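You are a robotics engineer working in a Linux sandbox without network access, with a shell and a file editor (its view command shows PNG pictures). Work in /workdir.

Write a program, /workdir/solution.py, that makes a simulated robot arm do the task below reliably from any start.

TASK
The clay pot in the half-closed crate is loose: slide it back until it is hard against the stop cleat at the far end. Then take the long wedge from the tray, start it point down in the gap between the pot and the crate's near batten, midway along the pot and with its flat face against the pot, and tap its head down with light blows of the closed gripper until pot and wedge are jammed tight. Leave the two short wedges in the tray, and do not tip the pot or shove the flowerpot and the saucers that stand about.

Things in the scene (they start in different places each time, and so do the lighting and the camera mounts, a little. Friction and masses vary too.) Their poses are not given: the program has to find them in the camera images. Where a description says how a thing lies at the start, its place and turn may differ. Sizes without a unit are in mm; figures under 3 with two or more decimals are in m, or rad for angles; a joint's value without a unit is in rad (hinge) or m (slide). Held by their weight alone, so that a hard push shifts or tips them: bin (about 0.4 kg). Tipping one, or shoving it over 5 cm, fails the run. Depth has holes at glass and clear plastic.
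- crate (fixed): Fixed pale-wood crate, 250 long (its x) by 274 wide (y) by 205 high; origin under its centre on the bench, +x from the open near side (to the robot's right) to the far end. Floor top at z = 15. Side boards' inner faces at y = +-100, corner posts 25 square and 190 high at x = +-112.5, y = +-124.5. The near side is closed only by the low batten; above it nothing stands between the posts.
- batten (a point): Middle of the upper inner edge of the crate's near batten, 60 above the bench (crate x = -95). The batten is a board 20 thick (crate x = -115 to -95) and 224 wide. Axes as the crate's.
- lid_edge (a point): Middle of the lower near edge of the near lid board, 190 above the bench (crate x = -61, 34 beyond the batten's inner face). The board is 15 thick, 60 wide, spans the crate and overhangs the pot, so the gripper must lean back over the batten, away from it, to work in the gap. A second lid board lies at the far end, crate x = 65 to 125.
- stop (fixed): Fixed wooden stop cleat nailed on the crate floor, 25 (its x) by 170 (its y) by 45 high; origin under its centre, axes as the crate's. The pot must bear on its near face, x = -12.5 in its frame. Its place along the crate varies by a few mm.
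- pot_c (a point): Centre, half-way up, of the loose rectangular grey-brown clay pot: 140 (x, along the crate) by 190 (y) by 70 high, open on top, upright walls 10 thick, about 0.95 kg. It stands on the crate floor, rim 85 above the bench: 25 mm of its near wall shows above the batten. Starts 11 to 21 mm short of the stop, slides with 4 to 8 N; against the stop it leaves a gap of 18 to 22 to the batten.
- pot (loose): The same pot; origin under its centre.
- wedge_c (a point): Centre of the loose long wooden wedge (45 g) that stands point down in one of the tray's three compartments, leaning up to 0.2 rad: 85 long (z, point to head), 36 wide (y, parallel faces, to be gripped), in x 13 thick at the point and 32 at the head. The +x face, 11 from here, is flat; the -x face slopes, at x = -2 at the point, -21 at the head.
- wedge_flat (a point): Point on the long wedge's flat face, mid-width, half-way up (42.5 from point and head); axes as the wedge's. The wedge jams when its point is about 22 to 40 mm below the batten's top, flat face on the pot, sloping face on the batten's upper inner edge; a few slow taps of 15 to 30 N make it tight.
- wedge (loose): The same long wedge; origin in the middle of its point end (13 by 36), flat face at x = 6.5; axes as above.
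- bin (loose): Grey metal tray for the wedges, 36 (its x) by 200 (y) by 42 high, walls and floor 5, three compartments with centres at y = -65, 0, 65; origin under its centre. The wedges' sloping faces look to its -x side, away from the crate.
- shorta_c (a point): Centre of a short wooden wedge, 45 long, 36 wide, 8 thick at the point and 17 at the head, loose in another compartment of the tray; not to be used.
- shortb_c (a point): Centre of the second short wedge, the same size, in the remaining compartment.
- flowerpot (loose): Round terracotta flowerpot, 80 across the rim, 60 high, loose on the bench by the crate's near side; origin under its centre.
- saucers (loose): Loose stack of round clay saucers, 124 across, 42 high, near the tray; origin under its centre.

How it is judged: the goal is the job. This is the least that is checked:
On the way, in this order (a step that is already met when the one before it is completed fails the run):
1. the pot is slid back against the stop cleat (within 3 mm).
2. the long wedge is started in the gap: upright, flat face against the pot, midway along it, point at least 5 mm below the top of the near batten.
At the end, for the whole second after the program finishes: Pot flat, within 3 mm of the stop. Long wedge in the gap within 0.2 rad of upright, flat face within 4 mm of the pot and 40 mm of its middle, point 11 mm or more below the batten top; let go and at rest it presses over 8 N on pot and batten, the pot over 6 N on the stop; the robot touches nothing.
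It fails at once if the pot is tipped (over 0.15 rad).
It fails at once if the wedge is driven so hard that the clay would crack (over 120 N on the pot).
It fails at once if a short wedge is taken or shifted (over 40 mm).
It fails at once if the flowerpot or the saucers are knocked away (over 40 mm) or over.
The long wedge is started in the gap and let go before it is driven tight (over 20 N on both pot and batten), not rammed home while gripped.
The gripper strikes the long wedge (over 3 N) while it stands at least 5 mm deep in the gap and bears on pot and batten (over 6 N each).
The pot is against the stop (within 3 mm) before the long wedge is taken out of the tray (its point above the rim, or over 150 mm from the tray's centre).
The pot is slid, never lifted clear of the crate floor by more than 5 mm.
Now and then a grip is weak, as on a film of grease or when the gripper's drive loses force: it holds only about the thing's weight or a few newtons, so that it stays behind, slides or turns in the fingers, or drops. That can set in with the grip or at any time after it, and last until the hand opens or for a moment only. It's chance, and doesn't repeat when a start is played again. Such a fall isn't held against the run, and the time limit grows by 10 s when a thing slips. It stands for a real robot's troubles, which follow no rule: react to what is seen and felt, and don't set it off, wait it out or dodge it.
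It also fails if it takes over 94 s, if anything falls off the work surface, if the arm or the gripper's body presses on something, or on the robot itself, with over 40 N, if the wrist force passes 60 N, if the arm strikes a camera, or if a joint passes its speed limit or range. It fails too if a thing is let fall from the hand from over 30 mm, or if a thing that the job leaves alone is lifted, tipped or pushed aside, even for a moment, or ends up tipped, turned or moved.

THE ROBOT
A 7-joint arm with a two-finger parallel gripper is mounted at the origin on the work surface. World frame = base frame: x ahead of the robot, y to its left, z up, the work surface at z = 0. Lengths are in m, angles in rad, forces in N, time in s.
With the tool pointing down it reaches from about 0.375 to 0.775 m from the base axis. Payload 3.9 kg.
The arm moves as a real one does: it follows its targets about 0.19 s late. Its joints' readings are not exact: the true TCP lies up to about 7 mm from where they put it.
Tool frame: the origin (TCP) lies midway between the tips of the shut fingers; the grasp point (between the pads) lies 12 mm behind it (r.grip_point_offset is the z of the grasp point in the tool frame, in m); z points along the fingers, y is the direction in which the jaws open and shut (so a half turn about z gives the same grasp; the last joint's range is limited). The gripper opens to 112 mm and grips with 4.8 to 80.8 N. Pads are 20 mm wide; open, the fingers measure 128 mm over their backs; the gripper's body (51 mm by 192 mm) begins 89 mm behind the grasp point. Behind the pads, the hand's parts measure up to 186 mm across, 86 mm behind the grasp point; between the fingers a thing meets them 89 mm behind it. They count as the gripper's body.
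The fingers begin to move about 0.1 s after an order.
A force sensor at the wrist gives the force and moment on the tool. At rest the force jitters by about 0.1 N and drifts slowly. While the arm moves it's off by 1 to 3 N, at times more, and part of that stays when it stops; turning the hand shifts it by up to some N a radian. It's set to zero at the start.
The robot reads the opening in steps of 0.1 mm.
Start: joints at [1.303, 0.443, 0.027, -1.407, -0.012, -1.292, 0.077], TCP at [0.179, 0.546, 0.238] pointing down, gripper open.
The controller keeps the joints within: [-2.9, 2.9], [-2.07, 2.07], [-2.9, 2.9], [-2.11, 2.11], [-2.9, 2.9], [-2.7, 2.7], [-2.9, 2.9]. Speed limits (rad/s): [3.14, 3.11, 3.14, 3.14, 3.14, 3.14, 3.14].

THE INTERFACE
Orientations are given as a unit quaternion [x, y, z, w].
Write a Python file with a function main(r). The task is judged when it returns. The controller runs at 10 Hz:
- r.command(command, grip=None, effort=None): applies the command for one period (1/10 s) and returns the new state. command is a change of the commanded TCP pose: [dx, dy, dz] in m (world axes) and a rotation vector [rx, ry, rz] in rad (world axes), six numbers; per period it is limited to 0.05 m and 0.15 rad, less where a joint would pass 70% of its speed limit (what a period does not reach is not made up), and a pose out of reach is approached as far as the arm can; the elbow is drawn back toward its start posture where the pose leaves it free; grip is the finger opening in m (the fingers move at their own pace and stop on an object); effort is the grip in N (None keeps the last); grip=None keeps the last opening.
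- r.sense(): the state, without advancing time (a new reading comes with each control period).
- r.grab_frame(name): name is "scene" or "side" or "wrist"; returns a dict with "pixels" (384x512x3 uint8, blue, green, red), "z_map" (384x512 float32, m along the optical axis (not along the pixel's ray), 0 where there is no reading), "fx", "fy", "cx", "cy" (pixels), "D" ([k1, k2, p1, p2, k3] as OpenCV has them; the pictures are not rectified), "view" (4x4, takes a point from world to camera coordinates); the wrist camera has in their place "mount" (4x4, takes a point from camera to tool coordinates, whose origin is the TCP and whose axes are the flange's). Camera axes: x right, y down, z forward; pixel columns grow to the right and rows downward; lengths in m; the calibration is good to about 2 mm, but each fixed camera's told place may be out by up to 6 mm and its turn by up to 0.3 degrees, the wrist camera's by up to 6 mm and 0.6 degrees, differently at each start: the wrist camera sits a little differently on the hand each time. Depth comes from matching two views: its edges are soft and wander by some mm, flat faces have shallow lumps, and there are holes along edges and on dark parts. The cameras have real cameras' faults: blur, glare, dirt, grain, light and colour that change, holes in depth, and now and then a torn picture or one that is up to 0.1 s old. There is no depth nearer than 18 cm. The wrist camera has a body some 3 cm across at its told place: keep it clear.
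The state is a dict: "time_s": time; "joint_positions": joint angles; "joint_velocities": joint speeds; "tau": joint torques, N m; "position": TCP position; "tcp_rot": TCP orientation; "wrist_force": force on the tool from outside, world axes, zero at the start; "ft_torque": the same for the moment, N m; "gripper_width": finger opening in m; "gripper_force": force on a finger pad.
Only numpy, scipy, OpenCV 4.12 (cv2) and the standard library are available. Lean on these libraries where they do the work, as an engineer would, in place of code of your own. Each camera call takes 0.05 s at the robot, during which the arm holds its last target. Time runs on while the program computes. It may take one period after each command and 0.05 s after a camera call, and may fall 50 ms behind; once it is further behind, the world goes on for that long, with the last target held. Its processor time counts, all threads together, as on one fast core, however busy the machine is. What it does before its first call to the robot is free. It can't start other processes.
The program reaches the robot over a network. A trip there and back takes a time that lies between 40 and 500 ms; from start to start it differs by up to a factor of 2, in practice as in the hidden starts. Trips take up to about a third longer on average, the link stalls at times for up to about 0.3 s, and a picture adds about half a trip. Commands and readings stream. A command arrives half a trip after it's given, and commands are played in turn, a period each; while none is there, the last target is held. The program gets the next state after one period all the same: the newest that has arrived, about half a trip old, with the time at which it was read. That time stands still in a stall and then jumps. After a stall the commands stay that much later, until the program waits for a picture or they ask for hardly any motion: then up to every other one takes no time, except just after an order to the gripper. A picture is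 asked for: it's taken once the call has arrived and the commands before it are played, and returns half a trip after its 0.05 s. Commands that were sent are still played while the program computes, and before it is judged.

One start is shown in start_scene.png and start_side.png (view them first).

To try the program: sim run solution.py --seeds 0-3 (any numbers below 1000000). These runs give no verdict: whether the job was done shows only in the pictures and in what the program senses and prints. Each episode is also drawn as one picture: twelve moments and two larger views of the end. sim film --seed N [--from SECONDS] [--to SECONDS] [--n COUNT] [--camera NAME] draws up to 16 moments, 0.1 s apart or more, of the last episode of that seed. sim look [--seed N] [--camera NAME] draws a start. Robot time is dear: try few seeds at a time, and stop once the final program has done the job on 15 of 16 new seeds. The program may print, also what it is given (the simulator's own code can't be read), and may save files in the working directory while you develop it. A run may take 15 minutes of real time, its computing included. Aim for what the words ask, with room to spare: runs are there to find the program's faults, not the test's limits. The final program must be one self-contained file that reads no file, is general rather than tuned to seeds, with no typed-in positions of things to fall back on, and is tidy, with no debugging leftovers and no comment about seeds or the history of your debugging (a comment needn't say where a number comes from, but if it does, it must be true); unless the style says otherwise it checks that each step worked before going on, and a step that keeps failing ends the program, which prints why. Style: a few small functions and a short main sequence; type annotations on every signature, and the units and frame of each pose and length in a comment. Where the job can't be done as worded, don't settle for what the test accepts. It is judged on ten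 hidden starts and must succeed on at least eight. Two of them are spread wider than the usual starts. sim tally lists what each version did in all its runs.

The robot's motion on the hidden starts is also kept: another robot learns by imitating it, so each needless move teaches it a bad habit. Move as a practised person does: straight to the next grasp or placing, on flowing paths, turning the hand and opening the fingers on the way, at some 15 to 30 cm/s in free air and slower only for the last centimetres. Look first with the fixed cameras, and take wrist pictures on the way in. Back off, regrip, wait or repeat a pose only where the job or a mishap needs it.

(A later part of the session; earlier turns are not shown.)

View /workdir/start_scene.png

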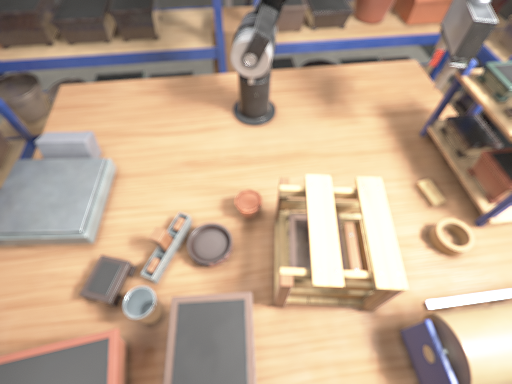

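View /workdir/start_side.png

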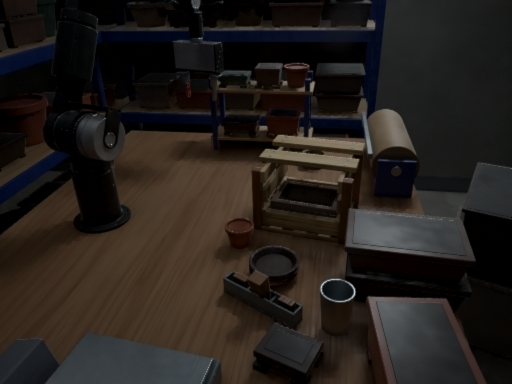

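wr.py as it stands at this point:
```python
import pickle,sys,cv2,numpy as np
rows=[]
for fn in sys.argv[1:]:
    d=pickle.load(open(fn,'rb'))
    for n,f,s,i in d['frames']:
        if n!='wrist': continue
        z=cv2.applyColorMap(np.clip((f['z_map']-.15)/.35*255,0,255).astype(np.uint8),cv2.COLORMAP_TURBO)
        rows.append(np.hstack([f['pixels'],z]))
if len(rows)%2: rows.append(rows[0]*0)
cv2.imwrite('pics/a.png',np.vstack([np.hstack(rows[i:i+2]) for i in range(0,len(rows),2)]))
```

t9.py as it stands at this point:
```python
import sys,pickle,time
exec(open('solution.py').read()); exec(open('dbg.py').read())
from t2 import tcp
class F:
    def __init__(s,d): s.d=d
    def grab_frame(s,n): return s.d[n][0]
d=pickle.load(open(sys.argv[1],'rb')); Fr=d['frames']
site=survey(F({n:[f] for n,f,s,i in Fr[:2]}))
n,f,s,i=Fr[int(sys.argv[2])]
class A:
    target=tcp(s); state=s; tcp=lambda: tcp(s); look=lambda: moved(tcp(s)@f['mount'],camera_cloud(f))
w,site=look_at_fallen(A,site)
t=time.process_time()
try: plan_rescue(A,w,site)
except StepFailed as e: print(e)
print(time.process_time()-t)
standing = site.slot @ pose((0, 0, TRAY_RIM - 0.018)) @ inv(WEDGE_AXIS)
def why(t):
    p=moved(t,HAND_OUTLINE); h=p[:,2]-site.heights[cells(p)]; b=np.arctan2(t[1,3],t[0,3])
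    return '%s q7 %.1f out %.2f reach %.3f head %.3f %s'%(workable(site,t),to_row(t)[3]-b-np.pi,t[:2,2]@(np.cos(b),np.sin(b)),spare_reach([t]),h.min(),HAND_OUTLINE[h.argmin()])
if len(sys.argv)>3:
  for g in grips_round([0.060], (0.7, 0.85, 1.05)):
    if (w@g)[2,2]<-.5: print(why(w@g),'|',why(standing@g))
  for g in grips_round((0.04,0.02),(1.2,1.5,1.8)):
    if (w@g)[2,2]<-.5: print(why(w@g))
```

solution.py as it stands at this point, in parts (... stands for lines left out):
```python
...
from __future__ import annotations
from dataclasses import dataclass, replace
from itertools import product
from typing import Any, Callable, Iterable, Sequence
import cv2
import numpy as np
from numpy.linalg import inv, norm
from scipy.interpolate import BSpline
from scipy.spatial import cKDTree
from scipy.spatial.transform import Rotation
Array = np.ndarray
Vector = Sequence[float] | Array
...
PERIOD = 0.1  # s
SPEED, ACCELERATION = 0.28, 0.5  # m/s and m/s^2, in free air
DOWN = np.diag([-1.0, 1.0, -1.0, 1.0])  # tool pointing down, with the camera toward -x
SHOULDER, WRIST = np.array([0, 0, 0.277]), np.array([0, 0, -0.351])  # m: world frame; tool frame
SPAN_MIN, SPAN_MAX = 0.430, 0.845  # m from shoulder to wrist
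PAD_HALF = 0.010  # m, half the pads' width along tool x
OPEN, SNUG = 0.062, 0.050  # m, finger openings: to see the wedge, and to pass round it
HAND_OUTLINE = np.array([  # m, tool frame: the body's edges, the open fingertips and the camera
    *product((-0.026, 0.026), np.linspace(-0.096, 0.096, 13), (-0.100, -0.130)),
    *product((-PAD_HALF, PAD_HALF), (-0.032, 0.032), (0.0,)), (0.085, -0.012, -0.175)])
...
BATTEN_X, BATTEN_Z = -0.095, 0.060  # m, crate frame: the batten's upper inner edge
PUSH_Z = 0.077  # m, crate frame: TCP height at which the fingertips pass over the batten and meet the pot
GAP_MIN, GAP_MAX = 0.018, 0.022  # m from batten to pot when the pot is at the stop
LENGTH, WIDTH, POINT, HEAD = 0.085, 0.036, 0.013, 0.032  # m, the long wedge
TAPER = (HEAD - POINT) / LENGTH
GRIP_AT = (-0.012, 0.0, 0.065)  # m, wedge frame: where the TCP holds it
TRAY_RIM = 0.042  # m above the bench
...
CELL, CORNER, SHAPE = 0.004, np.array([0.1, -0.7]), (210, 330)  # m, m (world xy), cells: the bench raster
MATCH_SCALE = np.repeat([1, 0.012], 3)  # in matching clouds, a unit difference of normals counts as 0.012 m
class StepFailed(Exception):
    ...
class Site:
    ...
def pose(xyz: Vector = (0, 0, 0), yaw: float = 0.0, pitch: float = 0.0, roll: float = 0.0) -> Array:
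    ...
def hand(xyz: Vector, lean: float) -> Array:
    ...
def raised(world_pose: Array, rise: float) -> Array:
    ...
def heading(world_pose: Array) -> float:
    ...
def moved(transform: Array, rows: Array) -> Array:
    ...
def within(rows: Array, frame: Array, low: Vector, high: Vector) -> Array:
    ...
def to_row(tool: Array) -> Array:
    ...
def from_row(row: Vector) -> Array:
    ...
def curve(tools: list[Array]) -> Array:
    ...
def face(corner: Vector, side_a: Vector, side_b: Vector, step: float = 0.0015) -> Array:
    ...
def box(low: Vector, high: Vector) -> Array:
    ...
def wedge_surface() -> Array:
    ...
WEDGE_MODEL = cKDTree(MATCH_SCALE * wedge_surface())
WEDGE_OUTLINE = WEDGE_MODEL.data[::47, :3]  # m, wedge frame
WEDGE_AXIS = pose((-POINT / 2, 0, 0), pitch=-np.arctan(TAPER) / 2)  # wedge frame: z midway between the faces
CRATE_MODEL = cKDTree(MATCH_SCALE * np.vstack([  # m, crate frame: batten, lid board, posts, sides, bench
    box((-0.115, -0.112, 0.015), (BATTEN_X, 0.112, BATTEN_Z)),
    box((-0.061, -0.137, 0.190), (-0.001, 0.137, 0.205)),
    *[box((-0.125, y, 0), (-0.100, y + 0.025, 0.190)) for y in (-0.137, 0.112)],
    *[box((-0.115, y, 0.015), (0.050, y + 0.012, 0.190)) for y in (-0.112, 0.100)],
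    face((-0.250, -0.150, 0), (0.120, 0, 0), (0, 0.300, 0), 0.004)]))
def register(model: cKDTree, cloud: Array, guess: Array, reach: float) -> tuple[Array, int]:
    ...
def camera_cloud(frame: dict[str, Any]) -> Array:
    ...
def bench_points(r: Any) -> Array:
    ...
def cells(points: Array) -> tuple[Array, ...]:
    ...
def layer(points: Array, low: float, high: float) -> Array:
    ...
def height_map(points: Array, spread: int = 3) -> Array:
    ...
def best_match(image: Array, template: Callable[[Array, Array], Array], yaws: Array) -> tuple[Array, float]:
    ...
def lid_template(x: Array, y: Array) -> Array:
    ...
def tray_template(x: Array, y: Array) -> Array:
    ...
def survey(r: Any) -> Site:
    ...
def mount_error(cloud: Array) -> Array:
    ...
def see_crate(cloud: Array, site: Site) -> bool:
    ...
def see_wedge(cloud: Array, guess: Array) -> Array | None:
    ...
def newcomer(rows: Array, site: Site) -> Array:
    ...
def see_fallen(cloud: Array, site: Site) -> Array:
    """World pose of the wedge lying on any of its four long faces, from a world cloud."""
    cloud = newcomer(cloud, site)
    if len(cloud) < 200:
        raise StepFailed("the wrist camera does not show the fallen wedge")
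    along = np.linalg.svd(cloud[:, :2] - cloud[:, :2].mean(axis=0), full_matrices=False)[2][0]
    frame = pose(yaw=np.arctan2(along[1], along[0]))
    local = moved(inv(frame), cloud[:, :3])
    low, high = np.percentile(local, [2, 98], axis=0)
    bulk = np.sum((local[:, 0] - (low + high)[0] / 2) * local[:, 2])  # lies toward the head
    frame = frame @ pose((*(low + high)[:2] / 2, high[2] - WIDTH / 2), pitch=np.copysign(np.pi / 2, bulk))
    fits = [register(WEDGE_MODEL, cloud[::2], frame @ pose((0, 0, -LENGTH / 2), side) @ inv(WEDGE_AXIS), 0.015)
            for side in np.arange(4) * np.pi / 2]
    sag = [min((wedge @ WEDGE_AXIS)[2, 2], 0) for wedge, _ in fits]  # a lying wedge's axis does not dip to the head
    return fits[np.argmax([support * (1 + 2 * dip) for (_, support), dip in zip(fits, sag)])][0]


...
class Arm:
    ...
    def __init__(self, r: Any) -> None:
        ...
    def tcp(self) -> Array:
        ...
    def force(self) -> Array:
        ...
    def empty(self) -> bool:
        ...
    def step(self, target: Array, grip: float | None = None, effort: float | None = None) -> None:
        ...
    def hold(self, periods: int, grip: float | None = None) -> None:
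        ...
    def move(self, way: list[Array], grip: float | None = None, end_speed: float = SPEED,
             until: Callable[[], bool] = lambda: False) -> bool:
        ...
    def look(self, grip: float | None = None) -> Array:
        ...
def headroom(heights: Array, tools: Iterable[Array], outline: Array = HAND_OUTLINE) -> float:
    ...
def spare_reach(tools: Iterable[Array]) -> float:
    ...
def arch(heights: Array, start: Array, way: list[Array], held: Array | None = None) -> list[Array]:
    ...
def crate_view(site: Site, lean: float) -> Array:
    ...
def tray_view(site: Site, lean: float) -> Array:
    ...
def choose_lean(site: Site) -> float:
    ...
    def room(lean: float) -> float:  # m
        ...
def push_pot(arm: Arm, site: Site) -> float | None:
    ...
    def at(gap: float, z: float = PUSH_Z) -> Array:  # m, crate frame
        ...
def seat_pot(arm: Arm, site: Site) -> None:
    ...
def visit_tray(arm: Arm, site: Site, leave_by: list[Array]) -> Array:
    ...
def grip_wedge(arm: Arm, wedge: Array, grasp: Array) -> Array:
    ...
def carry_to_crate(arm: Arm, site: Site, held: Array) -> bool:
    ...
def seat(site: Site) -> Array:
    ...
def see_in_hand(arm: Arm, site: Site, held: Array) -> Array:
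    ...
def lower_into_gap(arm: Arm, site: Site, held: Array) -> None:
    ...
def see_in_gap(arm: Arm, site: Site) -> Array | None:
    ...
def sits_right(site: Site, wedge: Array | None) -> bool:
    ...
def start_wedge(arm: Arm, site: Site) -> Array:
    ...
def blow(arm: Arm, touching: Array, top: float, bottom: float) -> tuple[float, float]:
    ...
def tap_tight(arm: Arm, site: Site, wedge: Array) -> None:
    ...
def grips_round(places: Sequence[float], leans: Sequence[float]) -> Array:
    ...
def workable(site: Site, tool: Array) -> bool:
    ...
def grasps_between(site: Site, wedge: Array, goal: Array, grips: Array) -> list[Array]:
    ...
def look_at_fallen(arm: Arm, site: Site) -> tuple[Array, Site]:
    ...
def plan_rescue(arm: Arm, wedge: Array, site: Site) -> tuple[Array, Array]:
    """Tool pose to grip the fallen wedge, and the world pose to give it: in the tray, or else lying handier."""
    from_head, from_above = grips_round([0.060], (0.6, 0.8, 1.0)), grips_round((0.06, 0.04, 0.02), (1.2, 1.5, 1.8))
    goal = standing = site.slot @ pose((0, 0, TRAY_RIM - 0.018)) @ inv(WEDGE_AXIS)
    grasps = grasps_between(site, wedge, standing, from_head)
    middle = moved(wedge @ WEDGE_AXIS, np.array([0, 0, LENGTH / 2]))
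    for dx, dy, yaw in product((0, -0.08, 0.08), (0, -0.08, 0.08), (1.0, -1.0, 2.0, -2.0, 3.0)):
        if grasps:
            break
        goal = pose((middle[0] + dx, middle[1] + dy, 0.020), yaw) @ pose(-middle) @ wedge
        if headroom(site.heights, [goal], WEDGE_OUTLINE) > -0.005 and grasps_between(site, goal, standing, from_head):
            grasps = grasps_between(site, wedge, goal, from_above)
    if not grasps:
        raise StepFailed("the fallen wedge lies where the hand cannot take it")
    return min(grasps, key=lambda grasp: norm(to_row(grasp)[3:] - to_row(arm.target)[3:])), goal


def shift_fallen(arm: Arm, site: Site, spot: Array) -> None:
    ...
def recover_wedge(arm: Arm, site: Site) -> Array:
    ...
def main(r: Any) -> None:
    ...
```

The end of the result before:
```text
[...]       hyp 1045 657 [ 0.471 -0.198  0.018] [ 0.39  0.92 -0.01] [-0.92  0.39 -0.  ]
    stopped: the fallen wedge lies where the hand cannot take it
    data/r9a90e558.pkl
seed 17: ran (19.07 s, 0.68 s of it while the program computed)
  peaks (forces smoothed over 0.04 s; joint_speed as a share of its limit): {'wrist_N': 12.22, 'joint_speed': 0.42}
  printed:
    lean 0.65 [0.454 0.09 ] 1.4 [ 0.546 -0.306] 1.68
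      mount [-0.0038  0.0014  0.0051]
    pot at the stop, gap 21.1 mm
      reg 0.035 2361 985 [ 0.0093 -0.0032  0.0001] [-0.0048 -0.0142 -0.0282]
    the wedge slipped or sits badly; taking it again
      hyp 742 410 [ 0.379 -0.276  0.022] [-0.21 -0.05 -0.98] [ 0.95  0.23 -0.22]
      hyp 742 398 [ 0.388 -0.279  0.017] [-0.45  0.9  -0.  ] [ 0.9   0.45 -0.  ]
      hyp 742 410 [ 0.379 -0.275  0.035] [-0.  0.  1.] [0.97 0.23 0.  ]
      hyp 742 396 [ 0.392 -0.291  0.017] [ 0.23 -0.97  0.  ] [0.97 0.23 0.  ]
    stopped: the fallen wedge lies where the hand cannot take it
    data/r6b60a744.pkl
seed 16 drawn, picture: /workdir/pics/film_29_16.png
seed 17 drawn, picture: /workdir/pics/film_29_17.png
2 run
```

```bash
cd /workdir; python3 - <<'E'
s=open('solution.py').read()
def rep(a,b):
    global s
    assert s.count(a)==1,a
    s=s.replace(a,b)
rep('''    for dx, dy, yaw in product((0, -0.08, 0.08), (0, -0.08, 0.08), (1.0, -1.0, 2.0, -2.0, 3.0)):
''','''    shifts = sorted(product(np.arange(-3, 4) * 0.05, repeat=2), key=norm)
    for (dx, dy), yaw in product(shifts, (0, 0.8, -0.8, 1.6, -1.6, 2.4, -2.4)):
''')
rep('''    cloud = newcomer(cloud, site)
    if len(cloud) < 200:
        raise StepFailed("the wrist camera does not show the fallen wedge")
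''','''    patch = newcomer(cloud, site)
    top = patch[patch[:, 5] > 0.9]
    if len(top) < 200:
        raise StepFailed("the wrist camera does not show the fallen wedge")
    centre, normal = np.split(np.median(top, axis=0), 2)
    offsets = cloud[:, :3] - centre  # the rest of the top face may lie too near other things to count as new
    on_top = (np.abs(offsets @ normal) < 0.002) & (norm(offsets, axis=1) < 0.07) & (cloud[:, 3:] @ normal > 0.9)
    cloud = np.vstack([cloud[on_top], patch[patch[:, 5] <= 0.9]])
''')
rep('''    along = np.linalg.svd(cloud[:, :2] - cloud[:, :2].mean(axis=0), full_matrices=False)[2][0]
''','''    along = np.linalg.svd(top[:, :2] - top[:, :2].mean(axis=0), full_matrices=False)[2][0]
''')
rep("    cloud = np.vstack([cloud[on_top], patch[patch[:, 5] <= 0.9]])\n","    top = cloud[on_top]\n    cloud = np.vstack([top, patch[patch[:, 5] <= 0.9]])\n")
rep("local = moved(inv(frame), cloud[:, :3])\n    low, high","local = moved(inv(frame), top[:, :3])\n    low, high")
open('solution.py','w').write(s)
E
for f in r579944c2 r9a90e558 r6b60a744; do python3 t9.py data/$f.pkl -1; done;  python3 t9.py data/r9a90e558.pkl -1 v | tail -12
```

```text
  hyp 1724 1103 [ 0.527 -0.051  0.   ] [ 0.   -0.01 -1.  ] [-0.8  0.6 -0. ]
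  hyp 1724 858 [ 0.512 -0.062 -0.004] [-0.6  -0.8   0.01] [-0.78  0.59  0.21]
  hyp 1724 1103 [ 0.526 -0.05   0.013] [ 0.17 -0.12  0.98] [-0.78  0.59  0.21]
  hyp 1724 873 [ 0.522 -0.053 -0.005] [ 0.75  0.65 -0.06] [-0.63  0.75  0.21]
plan [ 0.5109 -0.0386  0.0087  2.4987 -0.0344  0.0056] [ 0.4984 -0.1672  0.009 ] [ 0.4959 -0.1474  0.0176  1.6987 -0.0344  0.0056] [-0.0279  0.3316  0.0578 -1.7622 -0.023  -1.0474  1.8699]
0.161368285
  hyp 1124 716 [ 0.477 -0.192  0.027] [ 0.21 -0.05 -0.98] [-0.96  0.19 -0.22]
  hyp 1124 743 [ 0.468 -0.209  0.022] [-0.19 -0.98  0.01] [-0.98  0.19 -0.  ]
  hyp 1124 718 [ 0.472 -0.191  0.04 ] [-0.    0.01  1.  ] [-0.98  0.19 -0.  ]
  hyp 1124 742 [ 0.472 -0.196  0.022] [ 0.4   0.92 -0.01] [-0.92  0.4  -0.  ]
the fallen wedge lies where the hand cannot take it
0.4671292949999999
  hyp 902 537 [ 0.46 -0.26  0.04] [-0.  0.  1.] [-0.97 -0.24 -0.  ]
  hyp 902 546 [ 0.463 -0.265  0.022] [-0.01  1.   -0.01] [-1.   -0.01 -0.  ]
  hyp 902 535 [ 0.464 -0.259  0.027] [ 0.22  0.05 -0.98] [-0.95 -0.23 -0.22]
  hyp 902 540 [ 0.464 -0.278  0.022] [ 0.23 -0.97  0.01] [-0.97 -0.23 -0.  ]
plan [ 0.4237 -0.2763  0.022   3.2659  0.0732  0.0074] [ 0.3982 -0.4137  0.0201] [ 0.4196 -0.3785  0.02    0.8659  0.0732  0.0074] [-0.5258  0.356   0.015  -1.7287 -0.006  -1.0554  1.2309]
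0.14051158099999972
False q7 0.1 out 0.36 reach -0.079 head -0.020 [0.01  0.032 0.   ]
False q7 -3.0 out 0.36 reach -0.079 head -0.020 [-0.01  -0.032  0.   ]
False q7 0.1 out 0.07 reach 0.026 head -0.022 [0.01  0.032 0.   ]
False q7 -3.0 out 0.07 reach 0.026 head -0.022 [-0.01  -0.032  0.   ]
False q7 0.1 out -0.22 reach 0.126 head -0.025 [0.01  0.032 0.   ]
False q7 -3.0 out -0.22 reach 0.126 head -0.025 [-0.01  -0.032  0.   ]
False q7 0.1 out 0.36 reach -0.059 head -0.030 [0.01  0.032 0.   ]
False q7 -3.0 out 0.36 reach -0.059 head -0.030 [-0.01  -0.032  0.   ]
False q7 0.1 out 0.07 reach 0.045 head -0.033 [0.01  0.032 0.   ]
False q7 -3.0 out 0.07 reach 0.045 head -0.033 [-0.01  -0.032  0.   ]
False q7 0.1 out -0.22 reach 0.146 head -0.036 [0.01  0.032 0.   ]
False q7 -3.0 out -0.22 reach 0.146 head -0.036 [-0.01  -0.032  0.   ]
```

```bash
cd /workdir; sed -i 's/grips_round((0.06, 0.04, 0.02)/grips_round((0.07, 0.045, 0.02)/' solution.py; python3 t9.py data/r9a90e558.pkl -1 | tail -2; (cat solution.py dbg.py; echo DROP=9; cat inj.py rec.py) > dev.py; sim run dev.py --seeds 16,17
```

```text
the fallen wedge lies where the hand cannot take it
0.4473768200000001
seed 16: ran (21.05 s, 0.87 s of it while the program computed)
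  peaks (forces smoothed over 0.04 s; joint_speed as a share of its limit): {'wrist_N': 12.64, 'joint_speed': 0.22}
  printed:
    lean 0.6 [0.554 0.186] 1.5 [ 0.518 -0.266] 1.28
      mount [0.0029 0.0014 0.0048]
    pot at the stop, gap 21.1 mm
      reg 0.035 2476 1040 [ 0.0073 -0.0022  0.0014] [ 0.0045 -0.0163 -0.0189]
    the wedge slipped or sits badly; taking it again
      hyp 1089 730 [ 0.475 -0.192  0.023] [ 0.21 -0.06 -0.98] [-0.96  0.18 -0.22]
      hyp 1089 738 [ 0.467 -0.209  0.018] [-0.19 -0.98  0.01] [-0.98  0.19 -0.  ]
      hyp 1089 735 [ 0.471 -0.191  0.036] [0.   0.01 1.  ] [-0.98  0.19 -0.  ]
      hyp 1089 738 [ 0.471 -0.196  0.018] [ 0.4   0.92 -0.01] [-0.92  0.4  -0.  ]
    stopped: the fallen wedge lies where the hand cannot take it
    data/r9a90e558.pkl
seed 17: ran (19.96 s, 0.92 s of it while the program computed)
  peaks (forces smoothed over 0.04 s; joint_speed as a share of its limit): {'wrist_N': 12.48, 'joint_speed': 0.43}
  printed:
    lean 0.65 [0.454 0.09 ] 1.4 [ 0.546 -0.306] 1.68
      mount [-0.0038  0.0014  0.002 ]
    pot at the stop, gap 22.9 mm
      reg 0.035 2486 1036 [ 0.0079 -0.0023  0.0029] [-0.0049 -0.018  -0.0266]
    the wedge slipped or sits badly; taking it again
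      hyp 1009 643 [ 0.456 -0.252  0.038] [-0.    0.01  1.  ] [-0.94 -0.35 -0.  ]
      hyp 1009 636 [ 0.451 -0.26   0.02 ] [-0.13  0.99 -0.01] [-0.99 -0.13 -0.  ]
      hyp 1009 639 [ 0.46  -0.251  0.026] [ 0.21  0.07 -0.98] [-0.91 -0.34 -0.22]
      hyp 1009 640 [ 0.455 -0.272  0.02 ] [ 0.35 -0.94  0.01] [-0.94 -0.35 -0.  ]
    stopped: the fallen wedge lies where the hand cannot take it
    data/r6b60a744.pkl
seed 16 drawn, picture: /workdir/pics/film_31_16.png
seed 17 drawn, picture: /workdir/pics/film_31_17.png
2 run
```

```bash
cd /workdir; cat >> t9.py <<'E'
im=cv2.applyColorMap(np.clip(site.heights*2500,0,255).astype(np.uint8),cv2.COLORMAP_TURBO); im[cells(moved(w,WEDGE_OUTLINE))]=255
i,j=[int(c[0]) for c in cells(w[None,:3,3])]
cv2.imwrite('pics/%s.png'%sys.argv[1][6:10],cv2.resize(im[i-45:i+45,j-45:j+45],None,fx=8,fy=8,interpolation=0))
E
sed -i 's/grips_round((0.04,0.02),(1.2,1.5,1.8))/grips_round((.07,0.045,0.02),(1.5,))/; s/(0.7, 0.85, 1.05)/(.6,.8,1.)/' t9.py
for f in r9a90e558 r6b60a744; do python3 t9.py data/$f.pkl -1 v; done; python3 -c "
import cv2,numpy as np
cv2.imwrite('pics/a.png',np.hstack([cv2.imread('pics/9a90.png'),cv2.imread('pics/6b60.png')]))"
```

View /workdir/pics/a.png

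```text
  hyp 1152 772 [ 0.477 -0.189  0.028] [ 0.21 -0.05 -0.98] [-0.96  0.19 -0.22]
  hyp 1152 792 [ 0.469 -0.206  0.023] [-0.2  -0.98  0.01] [-0.98  0.2  -0.  ]
  hyp 1152 774 [ 0.473 -0.188  0.041] [0.   0.02 1.  ] [-0.98  0.2  -0.  ]
  hyp 1152 795 [ 0.473 -0.194  0.023] [ 0.4   0.91 -0.01] [-0.91  0.4  -0.  ]
plan [ 0.4274 -0.1862  0.0228  2.8352  0.0741  0.008 ] [ 0.3854 -0.1436  0.0201] [ 0.3791 -0.1894  0.02    4.4352  0.0741  0.008 ] [-0.3722  0.2808  0.0247 -1.8352 -0.0089 -1.0234  1.355 ]
0.06607364100000002
False q7 0.1 out 0.82 reach -0.255 head 0.014 [-0.01  -0.032  0.   ] | True q7 0.2 out -0.56 reach 0.061 head 0.078 [ 0.01  -0.032  0.   ]
False q7 -3.0 out 0.82 reach -0.255 head 0.014 [0.01  0.032 0.   ] | False q7 -3.0 out -0.56 reach 0.061 head 0.078 [-0.01  -0.032  0.   ]
False q7 0.1 out 0.70 reach -0.221 head 0.016 [-0.01  -0.032  0.   ] | True q7 0.2 out -0.71 reach 0.012 head 0.077 [ 0.01  -0.032  0.   ]
False q7 -3.0 out 0.70 reach -0.221 head 0.016 [0.01  0.032 0.   ] | False q7 -3.0 out -0.71 reach 0.012 head 0.077 [-0.01  -0.032  0.   ]
False q7 0.1 out 0.54 reach -0.165 head 0.017 [-0.01  -0.032  0.   ] | False q7 0.2 out -0.83 reach -0.029 head 0.062 [ 0.026  0.064 -0.1  ]
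False q7 -3.0 out 0.54 reach -0.165 head 0.017 [0.01  0.032 0.   ] | False q7 -3.0 out -0.83 reach -0.029 head 0.062 [-0.026 -0.064 -0.1  ]
False q7 0.1 out 0.07 reach -0.004 head 0.022 [-0.01  -0.032  0.   ]
False q7 -3.0 out 0.07 reach -0.004 head 0.022 [0.01  0.032 0.   ]
True q7 0.1 out 0.07 reach 0.020 head 0.022 [-0.01  -0.032  0.   ]
False q7 -3.0 out 0.07 reach 0.020 head 0.022 [0.01  0.032 0.   ]
False q7 0.1 out 0.07 reach 0.045 head -0.033 [0.01  0.032 0.   ]
False q7 -3.0 out 0.07 reach 0.045 head -0.033 [-0.01  -0.032  0.   ]
  hyp 996 635 [ 0.456 -0.256  0.04 ] [-0.    0.01  1.  ] [-0.94 -0.35  0.  ]
  hyp 996 639 [ 0.46  -0.26   0.022] [-0.14  0.99 -0.01] [-0.99 -0.14 -0.  ]
  hyp 996 633 [ 0.461 -0.254  0.027] [ 0.21  0.07 -0.98] [-0.91 -0.35 -0.22]
  hyp 996 638 [ 0.462 -0.273  0.022] [ 0.35 -0.94  0.01] [-0.94 -0.35  0.  ]
plan [ 0.4176 -0.2778  0.0223  3.3927  0.07    0.0117] [ 0.4359 -0.2865  0.0199] [ 0.4188 -0.3293  0.02    4.1927  0.07    0.0117] [-0.5234  0.3534  0.0057 -1.7338 -0.0023 -1.0533  1.2399]
0.04947917000000013
False q7 0.9 out 0.54 reach -0.054 head -0.033 [-0.01  -0.032  0.   ] | True q7 0.6 out -0.46 reach 0.044 head 0.078 [ 0.01  -0.032  0.   ]
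False q7 -2.3 out 0.54 reach -0.054 head -0.033 [0.01  0.032 0.   ] | False q7 -2.5 out -0.46 reach 0.044 head 0.078 [-0.01  -0.032  0.   ]
False q7 0.9 out 0.46 reach -0.053 head -0.032 [-0.01  -0.032  0.   ] | False q7 0.6 out -0.58 reach -0.000 head -0.007 [ 0.085 -0.012 -0.175]
False q7 -2.3 out 0.46 reach -0.053 head -0.032 [0.01  0.032 0.   ] | False q7 -2.5 out -0.58 reach -0.000 head 0.077 [-0.01  -0.032  0.   ]
False q7 0.9 out 0.36 reach -0.036 head -0.031 [-0.01  -0.032  0.   ] | False q7 0.6 out -0.68 reach -0.038 head -0.045 [ 0.085 -0.012 -0.175]
False q7 -2.3 out 0.36 reach -0.036 head -0.031 [0.01  0.032 0.   ] | False q7 -2.5 out -0.68 reach -0.038 head 0.068 [-0.026 -0.096 -0.1  ]
False q7 0.9 out 0.05 reach 0.046 head -0.024 [-0.01  -0.032  0.   ]
False q7 -2.3 out 0.05 reach 0.046 head -0.024 [0.01  0.032 0.   ]
True q7 0.8 out 0.06 reach 0.062 head 0.021 [-0.01  -0.032  0.   ]
False q7 -2.3 out 0.06 reach 0.062 head 0.021 [0.01  0.032 0.   ]
False q7 0.8 out 0.06 reach 0.078 head -0.024 [0.01  0.032 0.   ]
False q7 -2.3 out 0.06 reach 0.078 head -0.024 [-0.01  -0.032  0.   ]
```

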